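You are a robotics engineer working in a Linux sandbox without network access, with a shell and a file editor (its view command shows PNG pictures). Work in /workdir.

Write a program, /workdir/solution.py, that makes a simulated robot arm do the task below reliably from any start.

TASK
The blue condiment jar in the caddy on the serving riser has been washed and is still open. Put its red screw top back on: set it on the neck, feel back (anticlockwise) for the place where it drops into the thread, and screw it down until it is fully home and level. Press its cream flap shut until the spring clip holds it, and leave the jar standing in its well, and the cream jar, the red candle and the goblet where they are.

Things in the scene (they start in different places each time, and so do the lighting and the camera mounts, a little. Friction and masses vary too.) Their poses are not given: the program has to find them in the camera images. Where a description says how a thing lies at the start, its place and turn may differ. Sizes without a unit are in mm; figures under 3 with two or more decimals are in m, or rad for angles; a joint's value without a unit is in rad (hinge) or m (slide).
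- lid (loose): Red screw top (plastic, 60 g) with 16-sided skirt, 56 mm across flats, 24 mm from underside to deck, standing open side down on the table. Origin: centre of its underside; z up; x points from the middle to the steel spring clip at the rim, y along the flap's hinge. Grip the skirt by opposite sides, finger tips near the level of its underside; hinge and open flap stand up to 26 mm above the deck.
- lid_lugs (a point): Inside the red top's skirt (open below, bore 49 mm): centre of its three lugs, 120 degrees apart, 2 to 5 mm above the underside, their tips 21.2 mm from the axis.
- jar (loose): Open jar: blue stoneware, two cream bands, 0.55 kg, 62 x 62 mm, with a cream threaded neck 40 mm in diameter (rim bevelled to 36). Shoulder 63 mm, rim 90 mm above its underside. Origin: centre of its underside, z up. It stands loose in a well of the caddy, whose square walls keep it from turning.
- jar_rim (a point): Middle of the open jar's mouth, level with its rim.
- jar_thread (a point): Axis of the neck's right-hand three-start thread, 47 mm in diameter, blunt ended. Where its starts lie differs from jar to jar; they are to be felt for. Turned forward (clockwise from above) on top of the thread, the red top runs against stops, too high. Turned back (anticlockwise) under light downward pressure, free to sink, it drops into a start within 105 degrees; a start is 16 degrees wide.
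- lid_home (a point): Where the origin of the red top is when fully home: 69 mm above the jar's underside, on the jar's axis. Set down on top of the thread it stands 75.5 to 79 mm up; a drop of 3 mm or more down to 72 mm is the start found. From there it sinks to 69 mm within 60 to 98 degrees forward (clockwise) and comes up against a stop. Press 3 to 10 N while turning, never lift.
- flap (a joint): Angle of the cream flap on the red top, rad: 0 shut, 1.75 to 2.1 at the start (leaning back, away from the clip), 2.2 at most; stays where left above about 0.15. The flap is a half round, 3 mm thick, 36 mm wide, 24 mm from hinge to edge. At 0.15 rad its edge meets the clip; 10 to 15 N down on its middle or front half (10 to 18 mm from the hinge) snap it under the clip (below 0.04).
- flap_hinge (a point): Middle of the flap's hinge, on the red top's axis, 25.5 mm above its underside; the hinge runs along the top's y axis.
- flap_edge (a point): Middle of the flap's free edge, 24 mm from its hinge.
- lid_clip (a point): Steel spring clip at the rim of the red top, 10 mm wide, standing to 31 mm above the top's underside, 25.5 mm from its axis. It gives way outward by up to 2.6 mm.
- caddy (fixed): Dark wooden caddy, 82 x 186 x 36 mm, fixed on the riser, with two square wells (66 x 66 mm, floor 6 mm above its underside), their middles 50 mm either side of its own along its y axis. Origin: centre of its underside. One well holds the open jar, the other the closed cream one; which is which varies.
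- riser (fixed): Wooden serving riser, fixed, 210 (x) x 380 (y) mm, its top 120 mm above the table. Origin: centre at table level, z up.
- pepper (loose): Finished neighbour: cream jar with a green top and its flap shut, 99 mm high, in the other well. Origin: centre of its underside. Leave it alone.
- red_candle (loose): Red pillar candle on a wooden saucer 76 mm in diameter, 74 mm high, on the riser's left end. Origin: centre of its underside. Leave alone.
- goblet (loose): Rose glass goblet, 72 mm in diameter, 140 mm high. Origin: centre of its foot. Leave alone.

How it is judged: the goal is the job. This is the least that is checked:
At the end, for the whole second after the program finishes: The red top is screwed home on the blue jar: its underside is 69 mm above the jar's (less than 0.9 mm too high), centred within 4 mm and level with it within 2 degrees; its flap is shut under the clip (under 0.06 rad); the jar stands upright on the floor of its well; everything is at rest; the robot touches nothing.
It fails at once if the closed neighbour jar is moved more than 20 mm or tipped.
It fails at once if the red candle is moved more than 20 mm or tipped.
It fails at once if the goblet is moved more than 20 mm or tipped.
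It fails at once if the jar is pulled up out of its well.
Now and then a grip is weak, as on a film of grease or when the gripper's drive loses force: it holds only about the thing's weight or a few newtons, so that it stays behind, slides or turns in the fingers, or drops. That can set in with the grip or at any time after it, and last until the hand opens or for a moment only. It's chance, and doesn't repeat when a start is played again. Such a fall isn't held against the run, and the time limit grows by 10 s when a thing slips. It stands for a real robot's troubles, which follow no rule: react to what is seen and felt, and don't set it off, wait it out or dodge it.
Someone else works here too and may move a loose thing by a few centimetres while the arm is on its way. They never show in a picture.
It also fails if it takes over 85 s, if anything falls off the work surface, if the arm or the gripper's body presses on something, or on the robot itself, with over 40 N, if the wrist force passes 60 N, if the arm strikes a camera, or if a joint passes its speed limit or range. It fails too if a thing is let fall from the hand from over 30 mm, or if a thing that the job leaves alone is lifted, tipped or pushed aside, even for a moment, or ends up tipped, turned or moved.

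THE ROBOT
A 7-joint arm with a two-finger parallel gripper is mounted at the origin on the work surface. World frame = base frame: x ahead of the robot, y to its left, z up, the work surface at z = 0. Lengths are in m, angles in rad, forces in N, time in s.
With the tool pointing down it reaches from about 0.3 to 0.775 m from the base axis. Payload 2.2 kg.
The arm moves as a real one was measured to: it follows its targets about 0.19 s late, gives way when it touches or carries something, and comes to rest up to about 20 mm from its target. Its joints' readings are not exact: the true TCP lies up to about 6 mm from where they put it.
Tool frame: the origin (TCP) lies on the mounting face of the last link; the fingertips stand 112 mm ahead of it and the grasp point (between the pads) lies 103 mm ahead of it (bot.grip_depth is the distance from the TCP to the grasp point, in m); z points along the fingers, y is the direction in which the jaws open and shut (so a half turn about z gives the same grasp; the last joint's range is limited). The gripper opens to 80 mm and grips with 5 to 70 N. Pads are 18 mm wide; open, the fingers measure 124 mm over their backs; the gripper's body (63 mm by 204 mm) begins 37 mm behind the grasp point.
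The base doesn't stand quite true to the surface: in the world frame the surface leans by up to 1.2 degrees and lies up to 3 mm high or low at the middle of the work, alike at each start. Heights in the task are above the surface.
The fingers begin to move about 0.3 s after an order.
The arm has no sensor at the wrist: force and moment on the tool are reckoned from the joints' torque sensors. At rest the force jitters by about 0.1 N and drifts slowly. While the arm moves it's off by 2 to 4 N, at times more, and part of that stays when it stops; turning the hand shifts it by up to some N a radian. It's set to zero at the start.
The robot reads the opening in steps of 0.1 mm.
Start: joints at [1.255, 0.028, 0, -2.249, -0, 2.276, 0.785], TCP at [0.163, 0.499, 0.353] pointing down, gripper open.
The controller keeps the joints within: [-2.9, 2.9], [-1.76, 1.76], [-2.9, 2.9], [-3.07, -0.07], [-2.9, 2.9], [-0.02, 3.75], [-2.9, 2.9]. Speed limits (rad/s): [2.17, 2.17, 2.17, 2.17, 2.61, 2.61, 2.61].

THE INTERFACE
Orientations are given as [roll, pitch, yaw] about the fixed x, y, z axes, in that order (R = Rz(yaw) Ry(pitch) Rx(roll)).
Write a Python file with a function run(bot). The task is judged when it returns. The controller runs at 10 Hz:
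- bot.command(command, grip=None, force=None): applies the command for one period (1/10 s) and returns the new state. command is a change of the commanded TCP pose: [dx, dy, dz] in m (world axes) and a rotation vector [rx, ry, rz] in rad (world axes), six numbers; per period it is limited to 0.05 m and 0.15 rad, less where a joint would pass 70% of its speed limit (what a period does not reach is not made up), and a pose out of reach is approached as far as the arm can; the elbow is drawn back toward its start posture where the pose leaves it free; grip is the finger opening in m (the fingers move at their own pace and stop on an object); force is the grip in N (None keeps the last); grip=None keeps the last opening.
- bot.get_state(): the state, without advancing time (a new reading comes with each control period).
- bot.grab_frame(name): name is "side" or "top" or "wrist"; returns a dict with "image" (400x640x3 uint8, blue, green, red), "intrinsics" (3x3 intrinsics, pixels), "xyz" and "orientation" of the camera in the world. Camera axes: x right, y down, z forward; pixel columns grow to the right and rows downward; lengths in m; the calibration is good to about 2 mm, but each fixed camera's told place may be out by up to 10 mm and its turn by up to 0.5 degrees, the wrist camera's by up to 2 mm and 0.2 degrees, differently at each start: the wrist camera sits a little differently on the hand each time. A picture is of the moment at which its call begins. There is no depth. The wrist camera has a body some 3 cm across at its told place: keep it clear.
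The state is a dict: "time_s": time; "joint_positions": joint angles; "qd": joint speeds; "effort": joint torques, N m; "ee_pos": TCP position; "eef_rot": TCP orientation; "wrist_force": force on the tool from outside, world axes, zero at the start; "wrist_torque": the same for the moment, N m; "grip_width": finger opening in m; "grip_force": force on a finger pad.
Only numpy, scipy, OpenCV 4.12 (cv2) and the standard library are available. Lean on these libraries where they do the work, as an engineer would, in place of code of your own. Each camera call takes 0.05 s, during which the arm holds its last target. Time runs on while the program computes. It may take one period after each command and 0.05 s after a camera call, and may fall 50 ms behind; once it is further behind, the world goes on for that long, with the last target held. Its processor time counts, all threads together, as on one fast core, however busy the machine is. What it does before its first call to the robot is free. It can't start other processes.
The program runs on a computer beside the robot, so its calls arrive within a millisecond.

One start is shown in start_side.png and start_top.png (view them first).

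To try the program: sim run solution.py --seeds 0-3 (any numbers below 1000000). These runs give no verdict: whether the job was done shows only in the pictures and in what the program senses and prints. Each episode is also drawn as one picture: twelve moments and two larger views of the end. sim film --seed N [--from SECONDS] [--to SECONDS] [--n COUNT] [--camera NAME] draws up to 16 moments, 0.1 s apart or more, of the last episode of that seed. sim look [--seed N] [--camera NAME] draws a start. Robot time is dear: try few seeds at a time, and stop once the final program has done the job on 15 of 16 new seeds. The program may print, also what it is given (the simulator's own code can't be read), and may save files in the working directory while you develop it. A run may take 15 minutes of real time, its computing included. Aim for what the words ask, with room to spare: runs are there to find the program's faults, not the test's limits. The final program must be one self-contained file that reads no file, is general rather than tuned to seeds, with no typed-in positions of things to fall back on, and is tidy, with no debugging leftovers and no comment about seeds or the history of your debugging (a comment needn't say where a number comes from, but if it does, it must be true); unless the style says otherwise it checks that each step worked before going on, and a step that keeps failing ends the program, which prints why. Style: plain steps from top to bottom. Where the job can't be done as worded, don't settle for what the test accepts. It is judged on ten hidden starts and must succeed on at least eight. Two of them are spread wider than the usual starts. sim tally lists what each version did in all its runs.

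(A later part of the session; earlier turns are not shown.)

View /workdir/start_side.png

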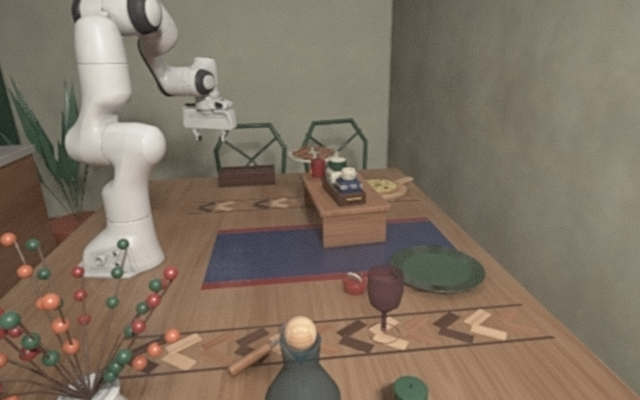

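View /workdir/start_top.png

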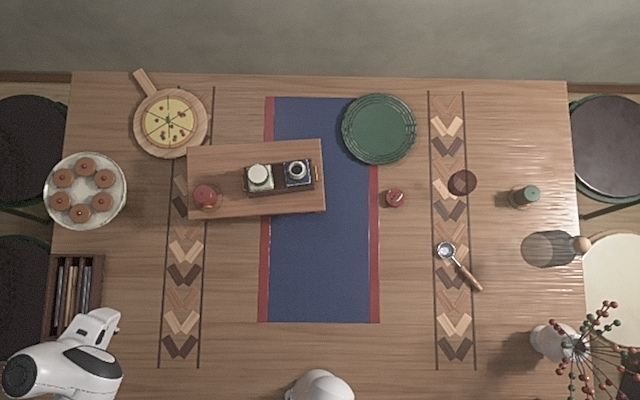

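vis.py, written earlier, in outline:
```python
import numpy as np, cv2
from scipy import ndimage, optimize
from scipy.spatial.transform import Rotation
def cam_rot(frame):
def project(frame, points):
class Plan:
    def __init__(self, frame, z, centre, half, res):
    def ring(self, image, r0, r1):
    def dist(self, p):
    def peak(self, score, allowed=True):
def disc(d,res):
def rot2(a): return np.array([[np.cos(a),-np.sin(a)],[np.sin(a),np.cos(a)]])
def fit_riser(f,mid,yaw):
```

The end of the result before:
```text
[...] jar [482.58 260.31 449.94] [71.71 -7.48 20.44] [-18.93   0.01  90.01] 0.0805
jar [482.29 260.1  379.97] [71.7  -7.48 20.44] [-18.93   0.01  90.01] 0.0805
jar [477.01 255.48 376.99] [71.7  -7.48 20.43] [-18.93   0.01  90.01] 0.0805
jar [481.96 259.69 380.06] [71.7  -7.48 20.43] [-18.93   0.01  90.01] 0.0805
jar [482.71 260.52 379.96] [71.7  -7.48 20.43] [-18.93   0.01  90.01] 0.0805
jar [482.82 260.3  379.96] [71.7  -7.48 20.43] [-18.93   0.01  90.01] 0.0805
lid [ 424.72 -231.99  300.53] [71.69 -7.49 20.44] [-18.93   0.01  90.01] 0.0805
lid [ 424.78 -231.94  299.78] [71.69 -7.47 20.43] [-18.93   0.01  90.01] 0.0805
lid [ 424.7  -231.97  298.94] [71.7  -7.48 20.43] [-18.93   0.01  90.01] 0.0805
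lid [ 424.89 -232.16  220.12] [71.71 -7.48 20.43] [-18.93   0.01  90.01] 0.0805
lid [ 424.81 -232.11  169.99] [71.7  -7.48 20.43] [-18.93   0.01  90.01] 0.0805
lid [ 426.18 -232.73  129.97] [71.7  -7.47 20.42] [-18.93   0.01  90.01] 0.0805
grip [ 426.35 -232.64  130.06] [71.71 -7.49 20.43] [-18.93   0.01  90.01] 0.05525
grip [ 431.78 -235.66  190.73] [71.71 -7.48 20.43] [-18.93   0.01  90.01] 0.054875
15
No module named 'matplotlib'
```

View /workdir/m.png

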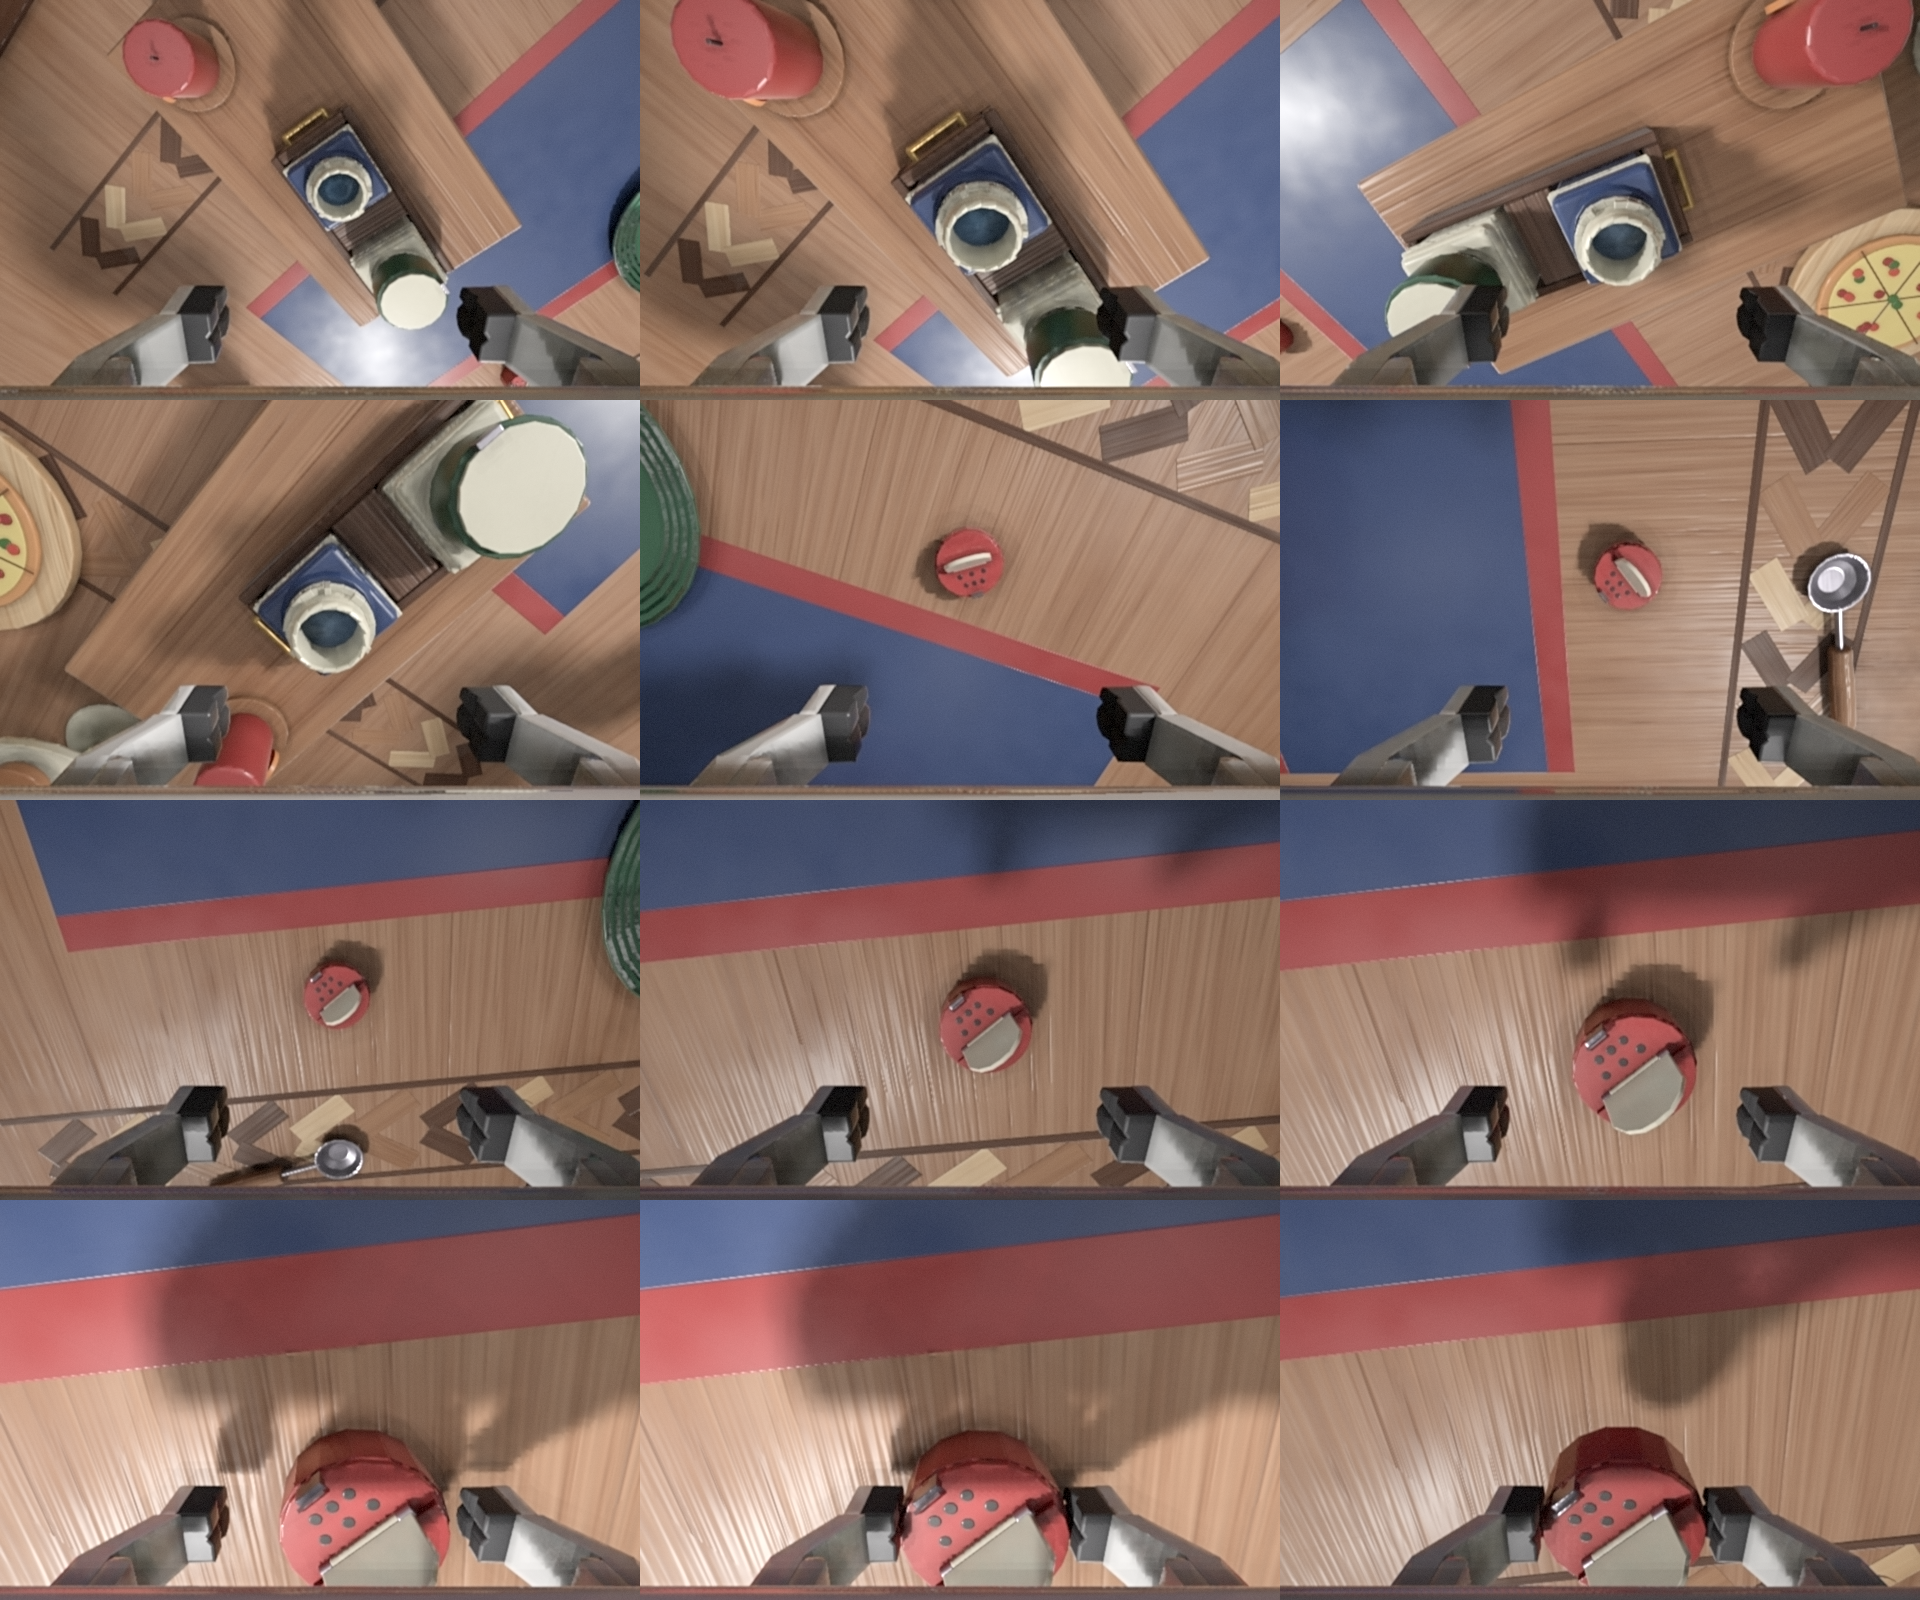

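```bash
cd /workdir; cat > plot.py <<'E'
import numpy as np,cv2
def plot(t,panels,name='m.png',W=1700,H=230,marks=()):
    out=[]
    t=np.array(t)
    for title,Y in panels:
        Y=np.array(Y,float).reshape(len(t),-1); im=np.full((H,W,3),255,np.uint8)
        lo,hi=np.nanmin(Y),np.nanmax(Y); hi=max(hi,lo+1e-6)
        X=lambda v:(60+(v-t[0])/(t[-1]-t[0])*(W-70)); Yp=lambda v:H-15-(v-lo)/(hi-lo)*(H-30)
        st=10**np.floor(np.log10((hi-lo)/3)); st*= 5 if (hi-lo)/st>20 else 2 if (hi-lo)/st>10 else 1
        for v in np.arange(np.ceil(lo/st)*st,hi,st):
            cv2.line(im,(60,int(Yp(v))),(W,int(Yp(v))),(225,)*3); cv2.putText(im,'%g'%round(v,4),(2,int(Yp(v))+4),0,.4,(0,0,0))
        for v in np.arange(np.ceil(t[0]),t[-1],1):
            cv2.line(im,(int(X(v)),0),(int(X(v)),H),(225,)*3); cv2.putText(im,'%d'%v,(int(X(v)),H-2),0,.35,(0,0,0))
        for tm,l in marks:
            if t[0]<=tm<=t[-1]: cv2.line(im,(int(X(tm)),0),(int(X(tm)),H),(200,150,200)); cv2.putText(im,l,(int(X(tm)),26),0,.35,(150,0,150))
        for k,c in zip(range(Y.shape[1]),[(0,0,255),(0,160,0),(255,0,0),(0,0,0),(0,160,200),(200,0,200),(200,160,0)]):
            cv2.polylines(im,[np.c_[X(t),Yp(Y[:,k])].astype(np.int32)],False,c,1,cv2.LINE_AA)
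        cv2.putText(im,title,(70,12),0,.5,(0,0,0)); cv2.line(im,(0,H-1),(W,H-1),(0,0,0)); out.append(im)
    cv2.imwrite(name,np.vstack(out))
E
cat > p2.py <<'E'
import pickle,numpy as np,cv2
from plot import plot
from scipy.spatial.transform import Rotation as R
log,fr=pickle.load(open('d/e1.pkl','rb'))
G=lambda k:np.array([l[k] for l in log])
t=G('time_s'); Rm=R.from_euler('xyz',G('eef_rot')); Rd=R.from_euler('xyz',[[np.pi,0,y] for y in G('yaw')])
plot(t,[('pos-goal',np.clip((G('ee_pos')-G('p'))*1e3,-15,15)),('cmd-goal',(G('cp')-G('p'))*1e3),('rot-goal',np.clip(np.degrees((Rm*Rd.inv()).as_rotvec()),-4,4)),('rcmd-goal',np.degrees((R.from_rotvec(G('cr'))*Rd.inv()).as_rotvec())),('F',G('wrist_force')),('M',G('wrist_torque')),('ramps',np.clip((G('ee_pos')-[.482,.26,.38])*1e3,-15,15))])
w=[f for f in fr if f['cam']=='wrist']
c=lambda i,x,y,h:cv2.resize(w[i]['image'][y-h:y+h,x-h:x+h],(640,640),interpolation=cv2.INTER_CUBIC)
cv2.imwrite('m2.png',np.vstack([np.hstack([c(2,340,225,70),c(4,340,235,70),c(6,330,225,70)]),np.hstack([c(11,355,265,80),c(14,345,300,100),c(7,330,165,50)])]))
E
python3 p2.py
```

View /workdir/m.png

View /workdir/m2.png

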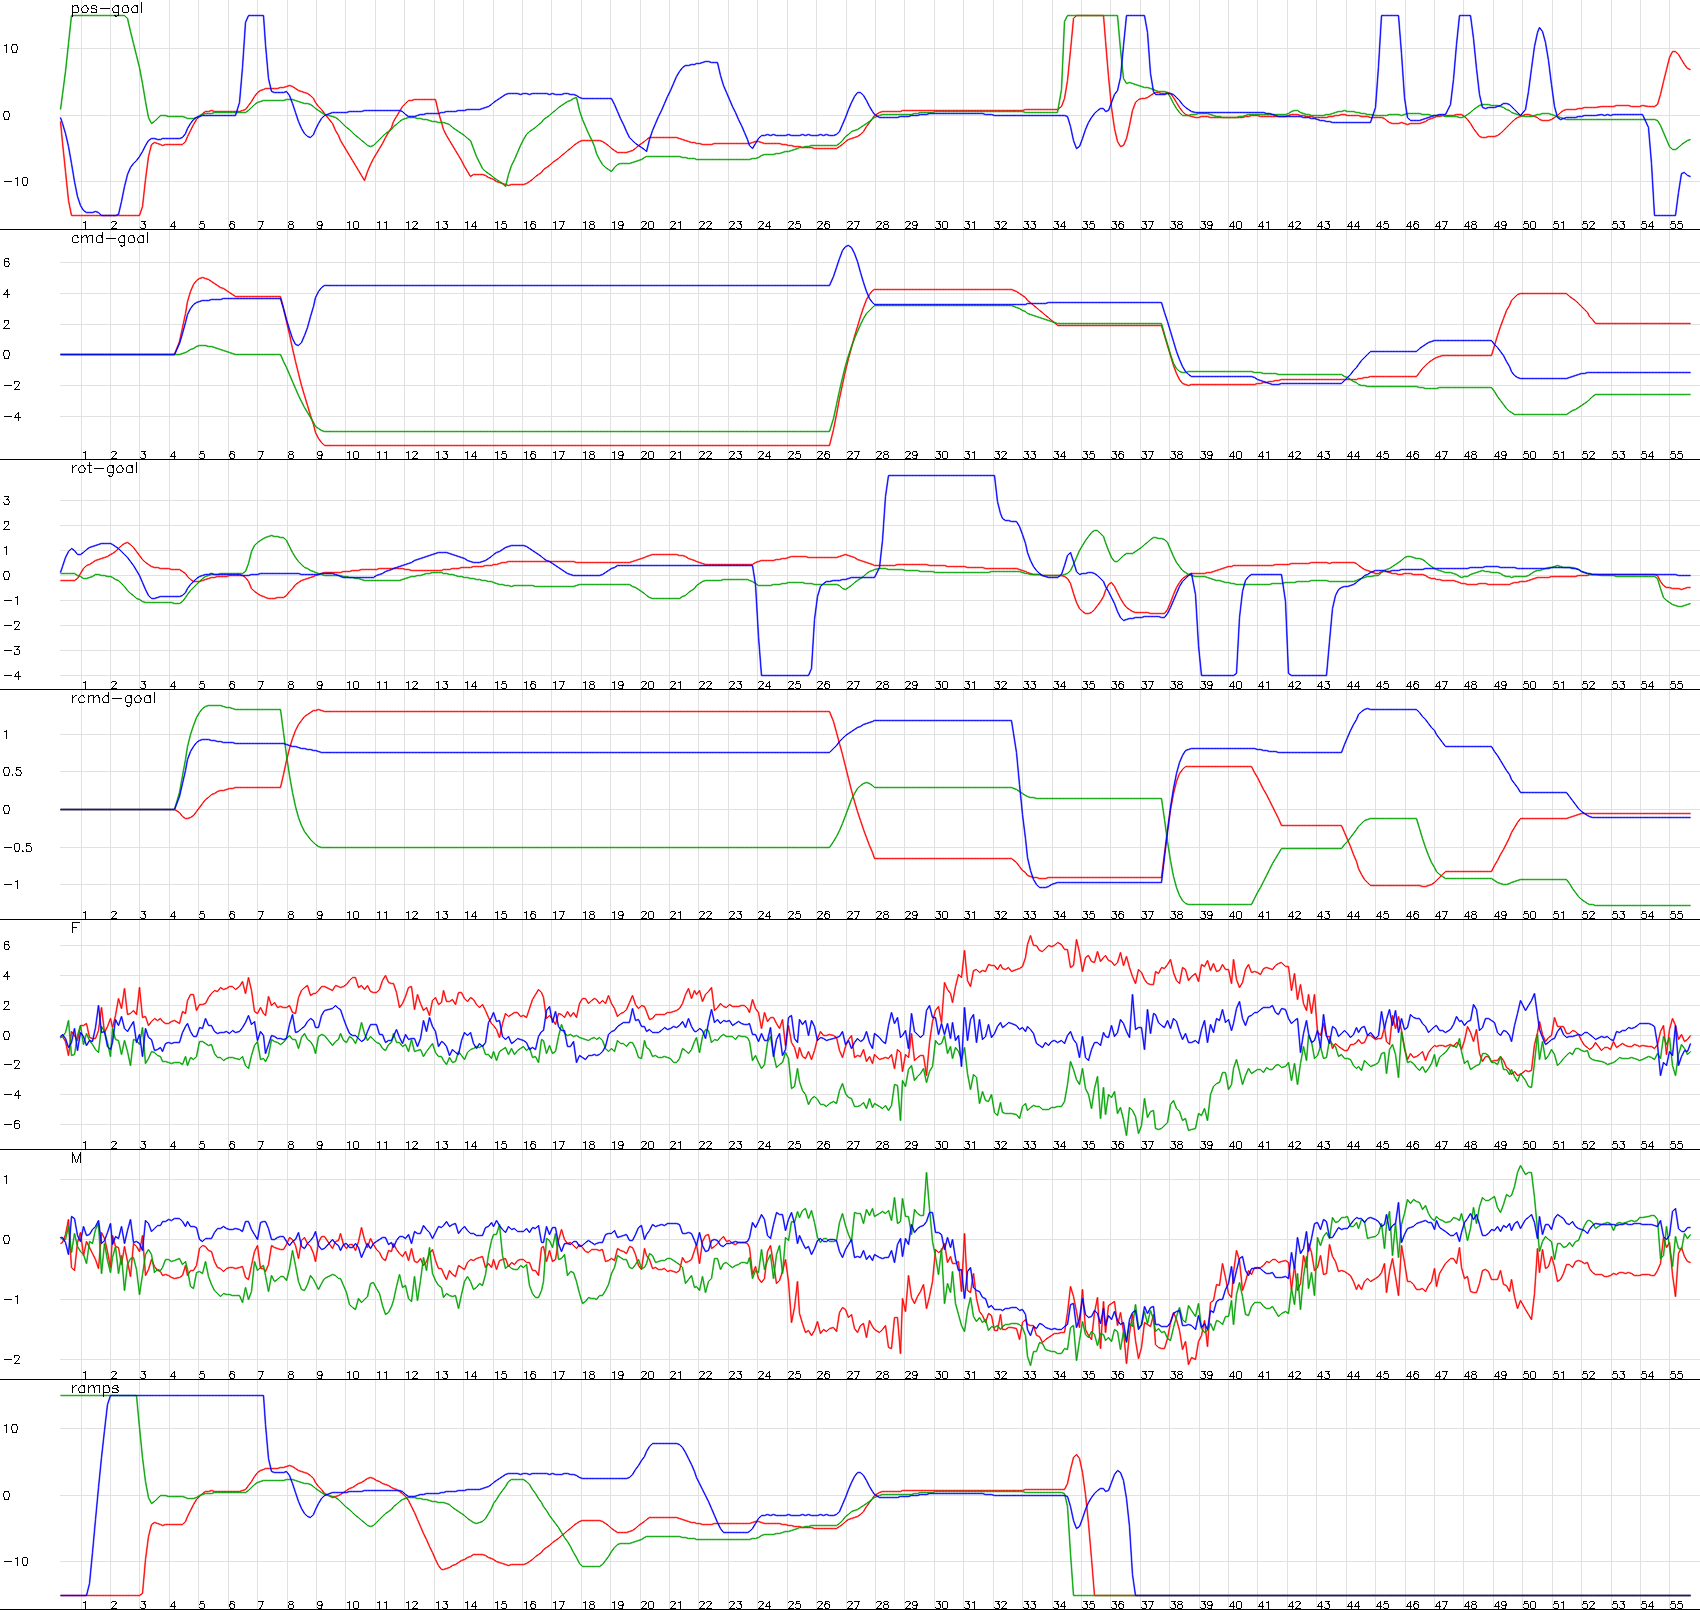

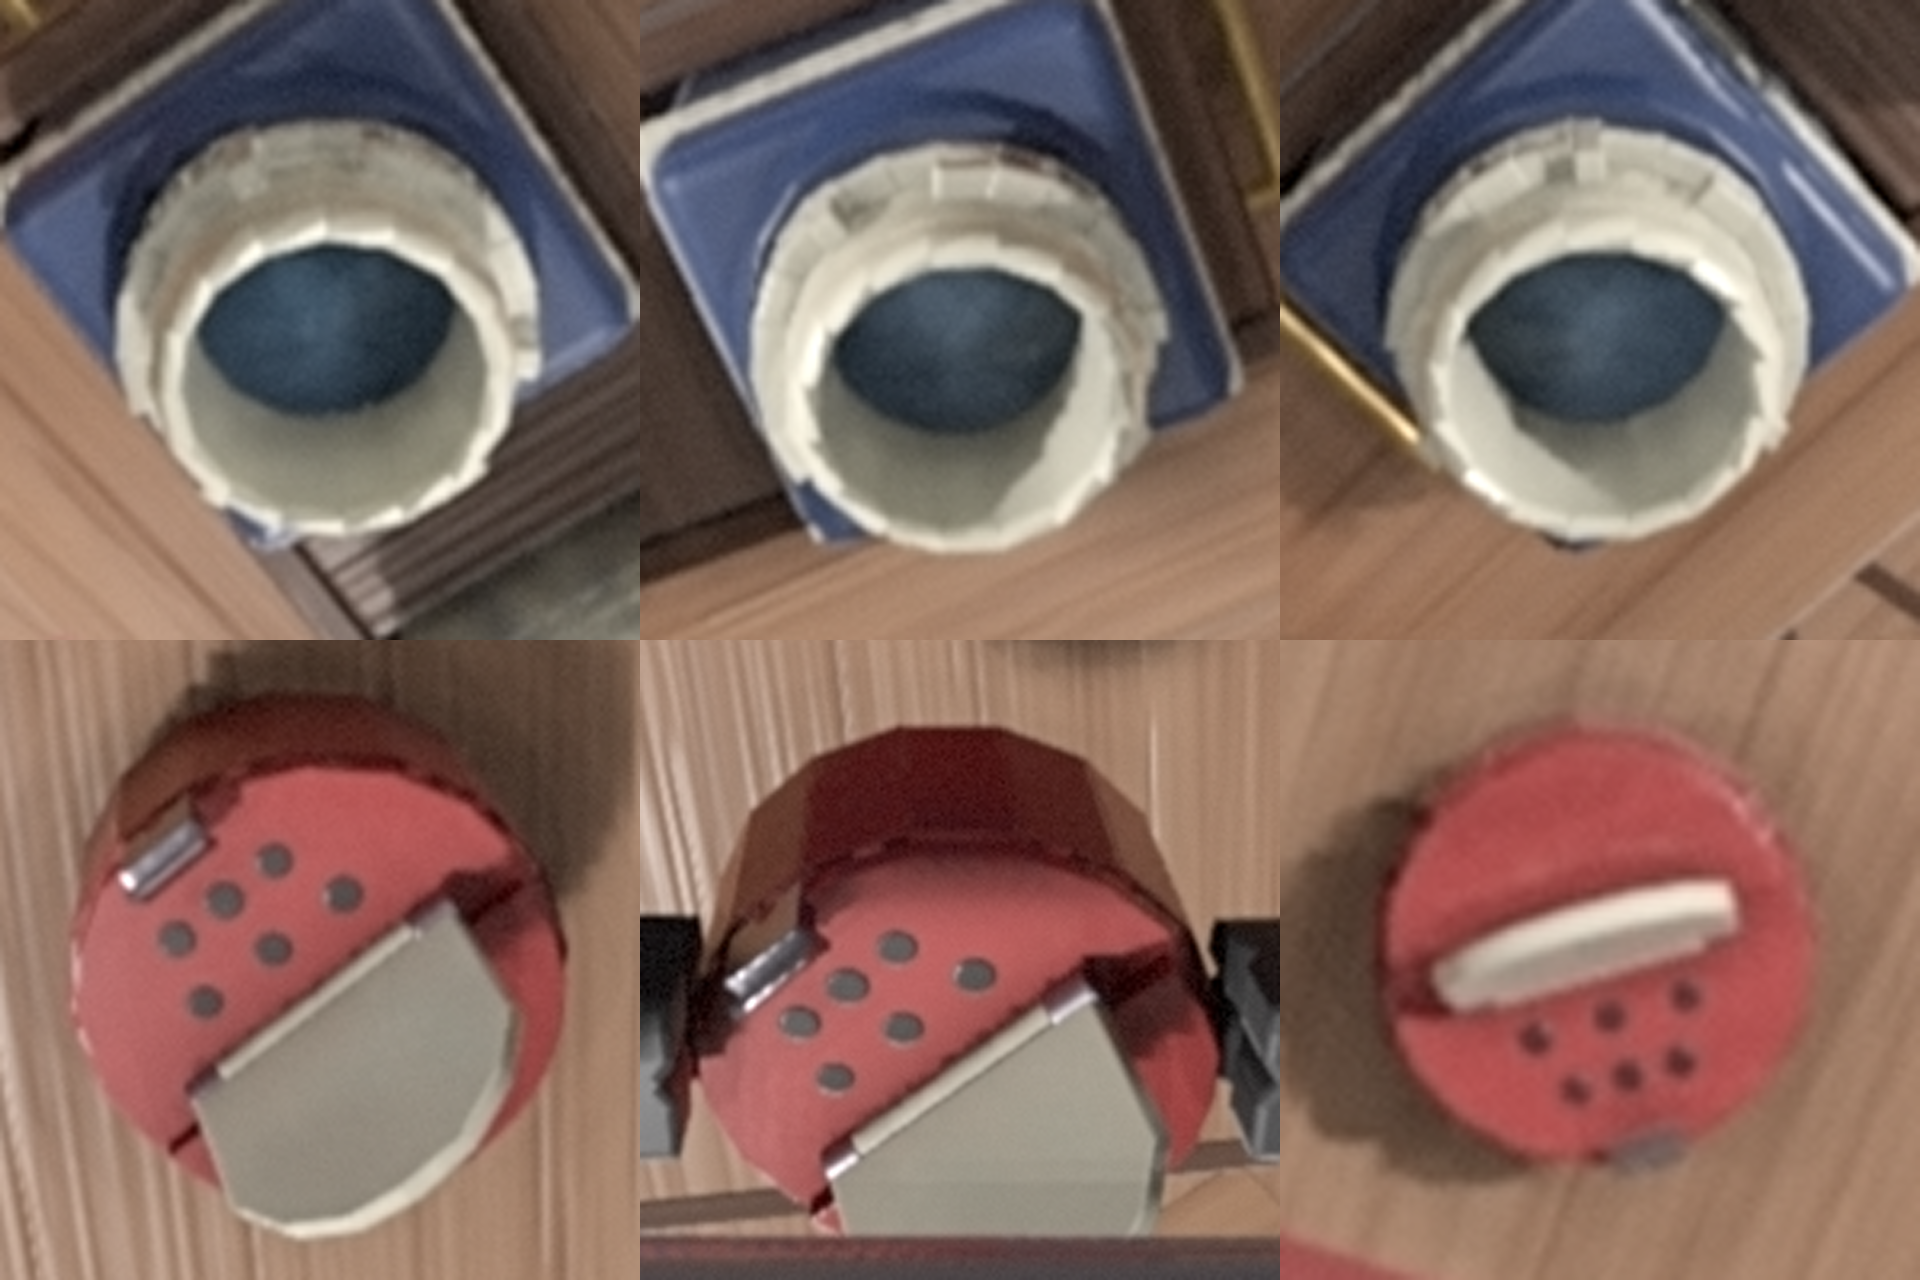

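```bash
cd /workdir; cat > p3.py <<'E'
from vis import *
import pickle
np.set_printoptions(precision=2,suppress=True,linewidth=200)
log,fr=pickle.load(open('d/e1.pkl','rb'))
w=[f for f in fr if f['cam']=='wrist']
def back(f,uv,z):
    d=np.c_[uv,np.ones(len(uv))]@np.linalg.inv(f['intrinsics']).T@cam_rot(f).T
    return f['xyz']+d*((z-f['xyz'][2])/d[:,2])[:,None]
obs=[];tiles=[]
for i in range(7,14):
    f=w[i]; im=cv2.GaussianBlur(f['image'].astype(np.float32),(0,0),.7)
    red=np.log(im[...,2]+4)-np.log(im[...,1]+4)
    lab,n=ndimage.label(red<.4)
    c=project(f,[.425,-.232,.024]); px=316/np.linalg.norm(f['xyz']-[.425,-.232,.024])*1e-3
    H=[]
    for k,sl in enumerate(ndimage.find_objects(lab)):
        m=lab==k+1 if (sl[0].stop-sl[0].start)<30 else None
        if m is None: continue
        y,x=ndimage.center_of_mass(m)
        if np.hypot(x-c[0],y-c[1])<28*px and 3<m.sum()/px**2<22 and (sl[1].stop-sl[1].start)<6*px:
            y,x=ndimage.center_of_mass(ndimage.binary_dilation(m,iterations=1)*np.clip(.6-red,0,.4)); H.append((x,y))
    H=np.array(H); P=back(f,H,.024)
    o=np.argsort(P[:,1]+.2*P[:,0]); print(i,len(H),(P[o,:2]*1e3).round(1).tolist()); obs.append((f,H[o]))
    p=Plan(f,.024,(.425,-.232),.05,.00025); tiles.append(p.bgr)
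for i in (1,2,3,4,6):
    tiles.append(Plan(w[i],.216,(.482,.26),.05,.00025).bgr)
cv2.imwrite('m.png',np.vstack([np.hstack(tiles[i:i+4]) for i in (0,4,8)]))
pickle.dump(obs,open('d/obs.pkl','wb'))
from plot import plot
G=lambda k:np.array([l[k] for l in log])
plot(G('time_s'),[('eff7',G('effort')[:,6]),('q7',G('joint_positions')[:,6]),('lag',np.degrees(G('yaw')-G('eef_rot')[:,2])),('q3,5',G('joint_positions')[:,[2,4]]),('gf',G('grip_force'))],'m2.png',H=160)
E
python3 p3.py
```

View /workdir/m.png

View /workdir/m2.png

```text
Traceback (most recent call last):
  File "/workdir/p3.py", line 22, in <module>
    H=np.array(H); P=back(f,H,.024)
                     ~~~~^^^^^^^^^^
  File "/workdir/p3.py", line 7, in back
    d=np.c_[uv,np.ones(len(uv))]@np.linalg.inv(f['intrinsics']).T@cam_rot(f).T
      ~~~~~~~~~~~~~~~~~~~~~~~~~~^~~~~~~~~~~~~~~~~~~~~~~~~~~~~~~~~
ValueError: matmul: Input operand 1 has a mismatch in its core dimension 0, with gufunc signature (n?,k),(k,m?)->(n?,m?) (size 3 is different from 2)
```

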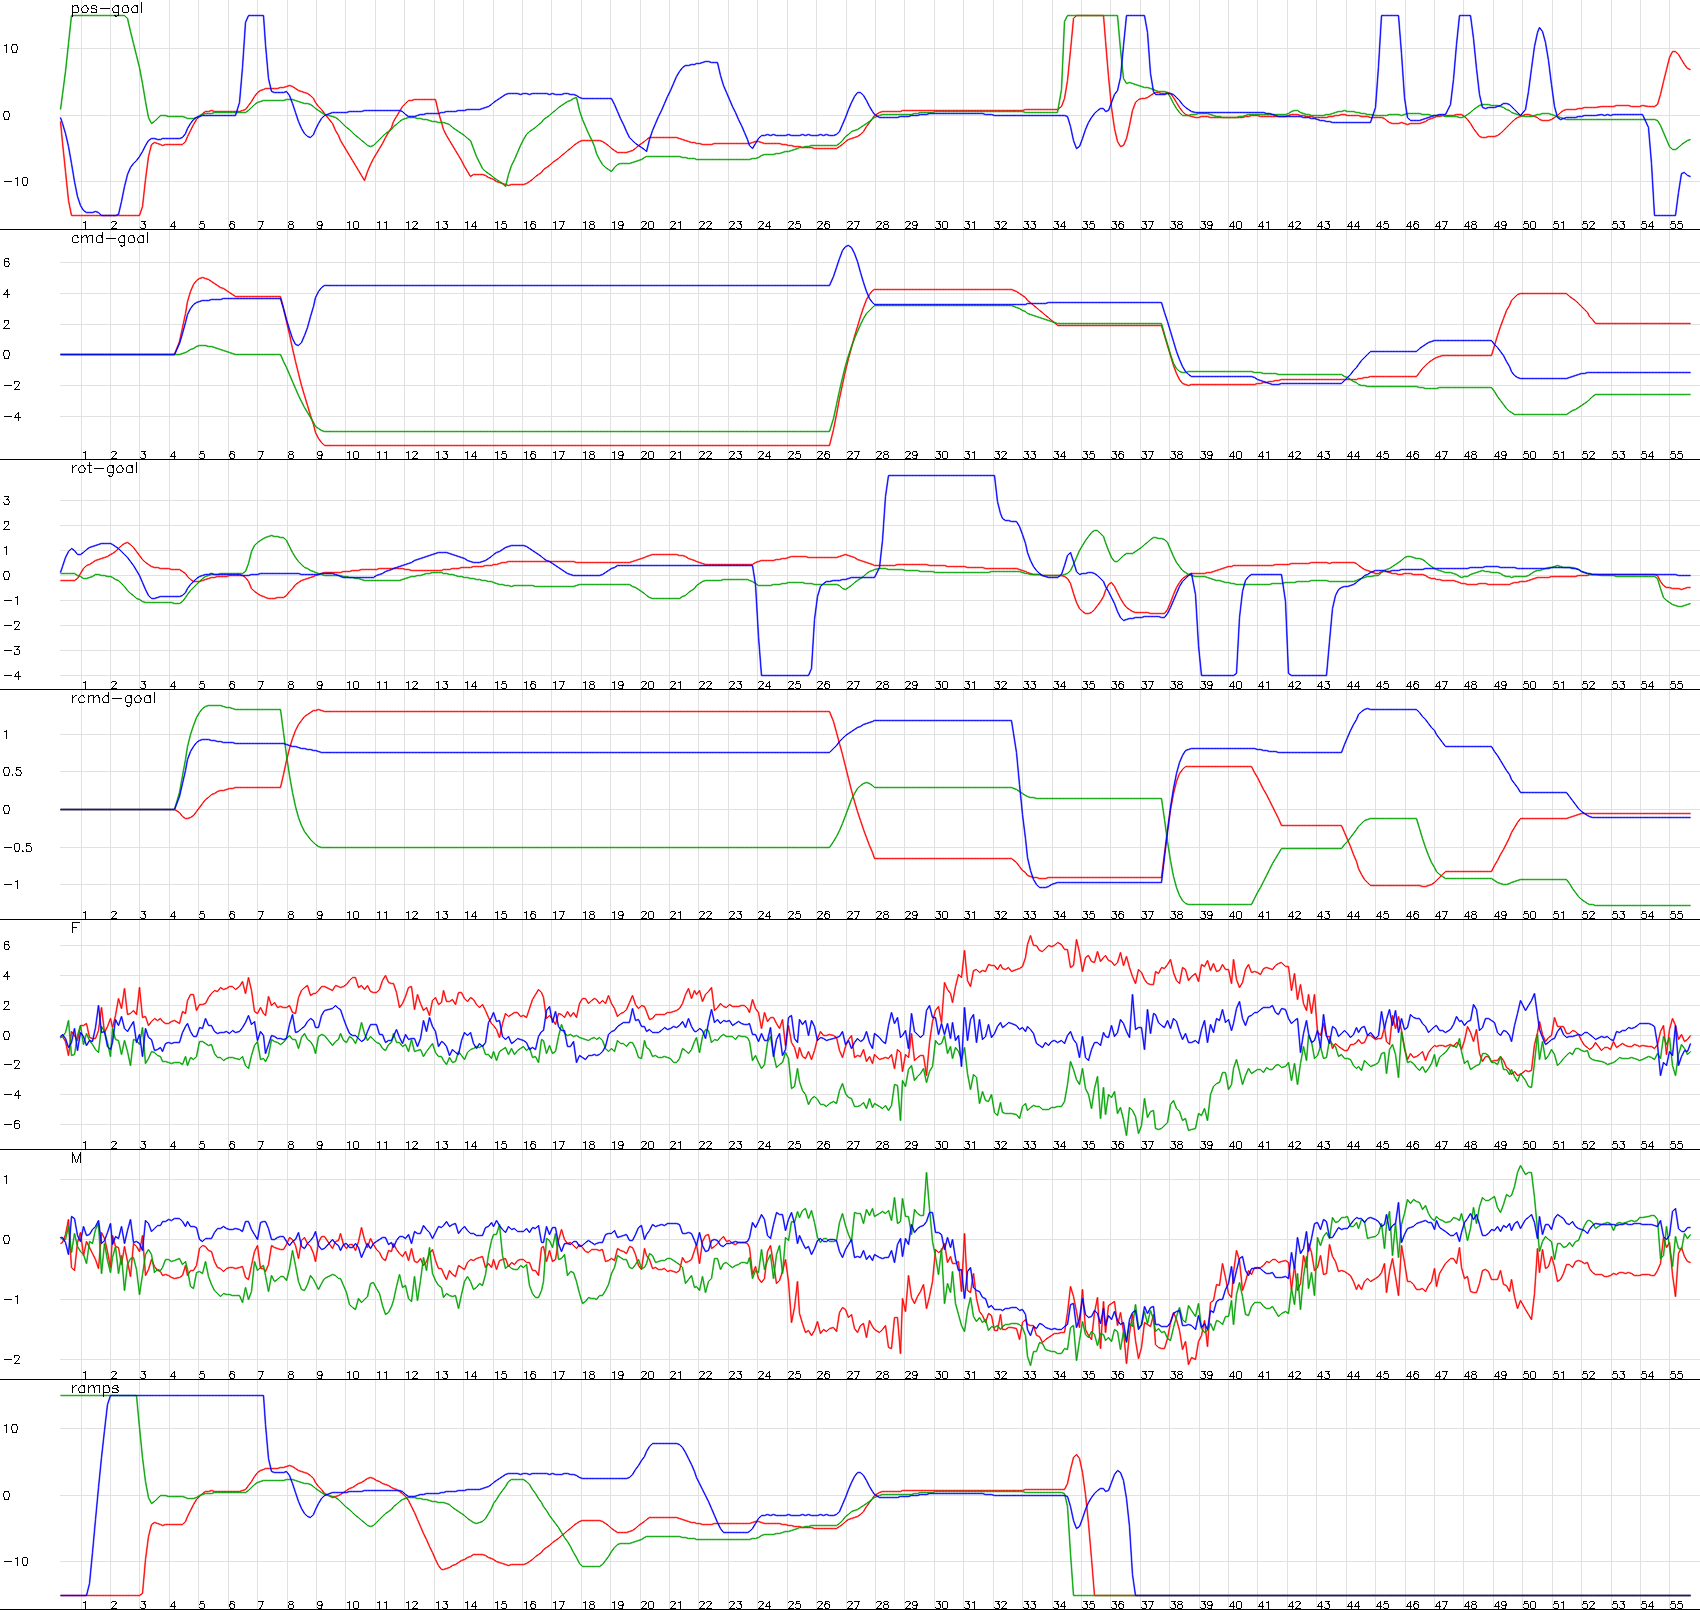

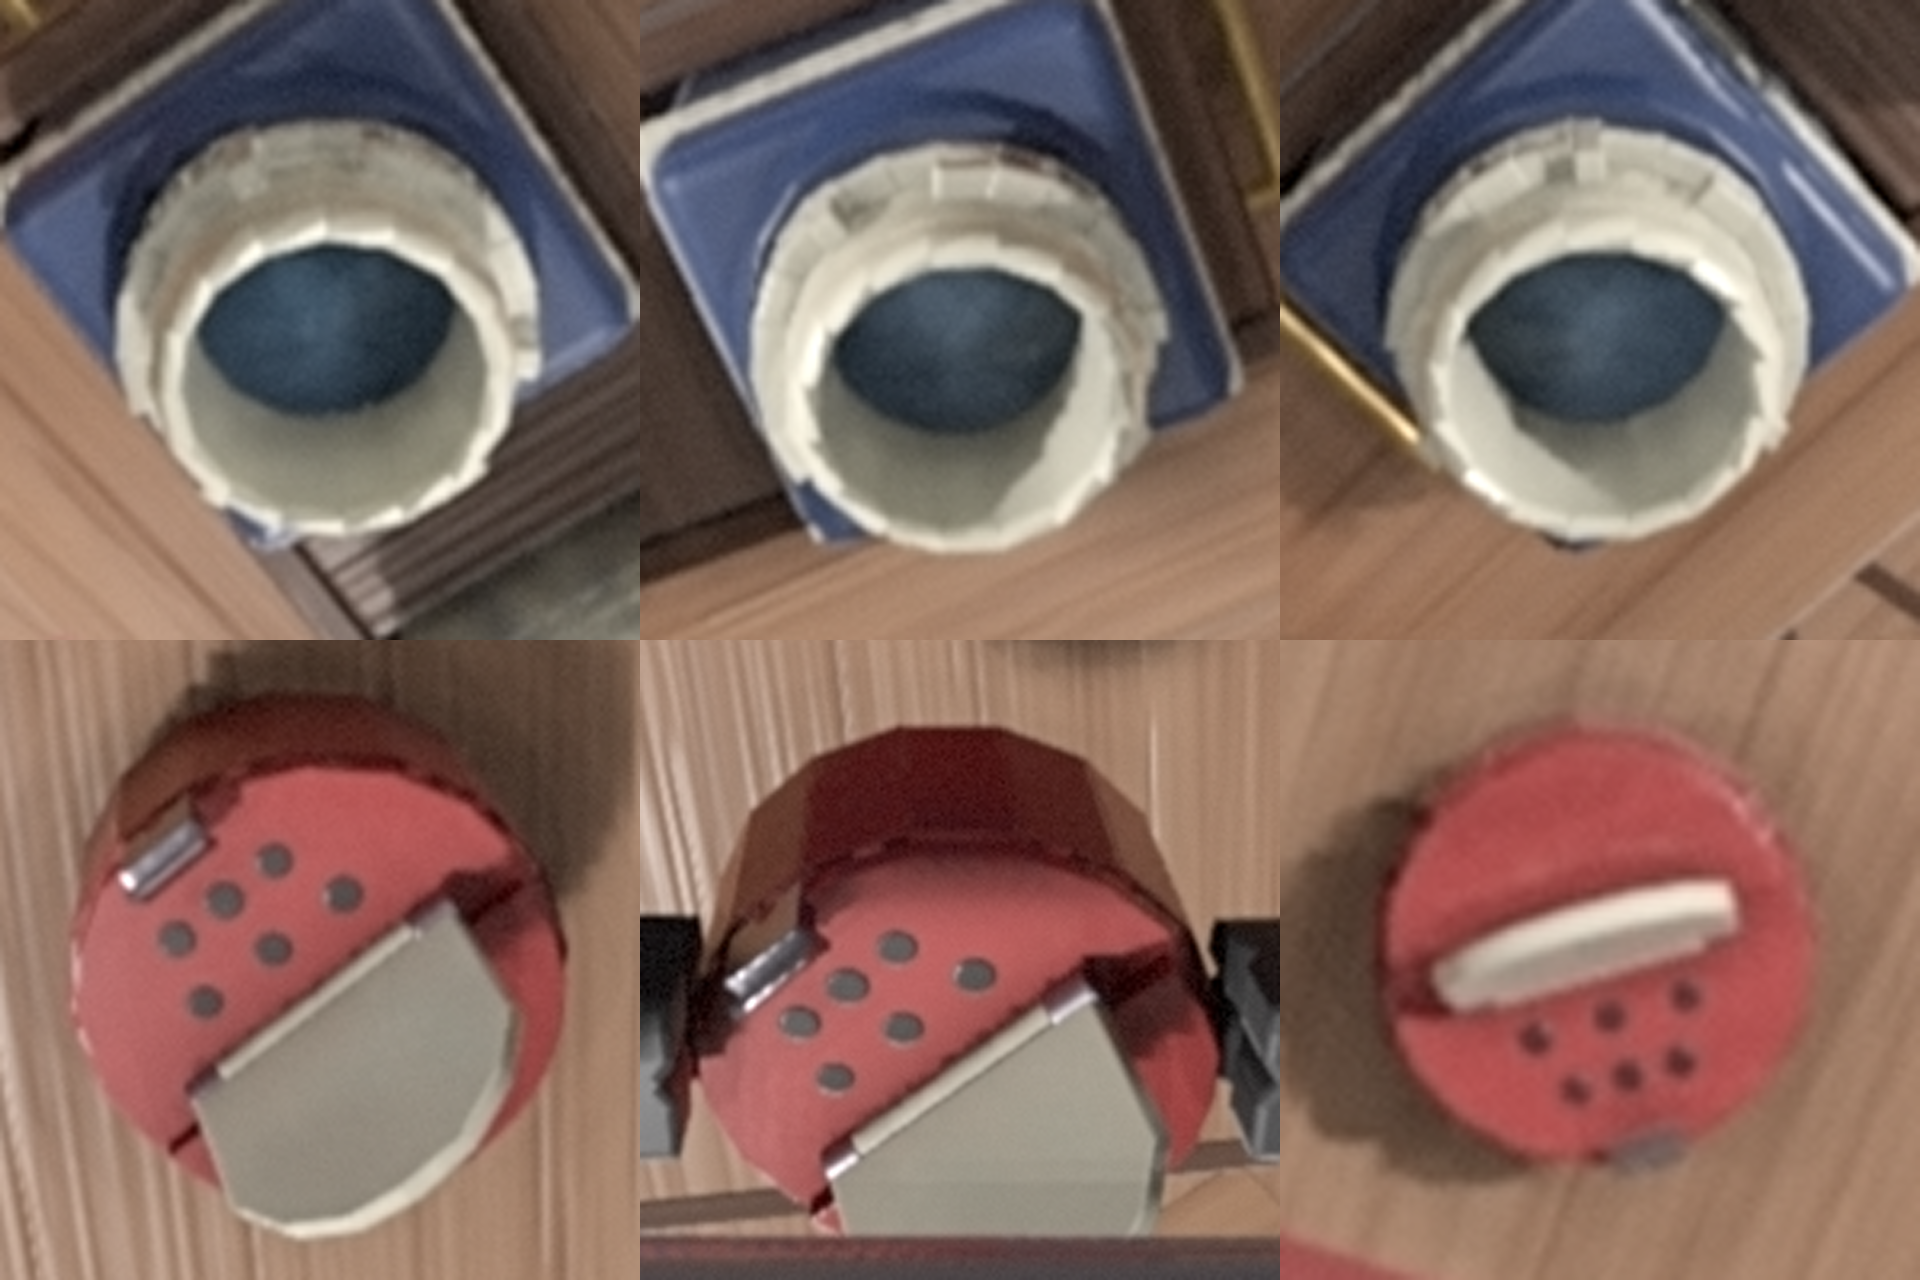

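```bash
cd /workdir; sed -i 's/H=np.array(H); P/H=np.array(H).reshape(-1,2); P/; s/red<.4)/red<.5)/' p3.py; python3 p3.py
```

View /workdir/m.png

View /workdir/m2.png

```text
7 0 []
8 2 [[427.5, -242.0], [416.6, -239.5]]
9 2 [[415.1, -235.4], [420.6, -231.7]]
10 6 [[419.4, -240.3], [427.6, -234.1], [417.0, -231.9], [422.6, -227.6], [435.7, -227.7], [428.1, -223.1]]
11 5 [[420.1, -238.9], [428.2, -232.6], [423.1, -226.2], [436.1, -226.2], [428.7, -221.7]]
12 2 [[436.4, -225.8], [428.9, -221.2]]
13 1 [[422.2, -221.2]]
```

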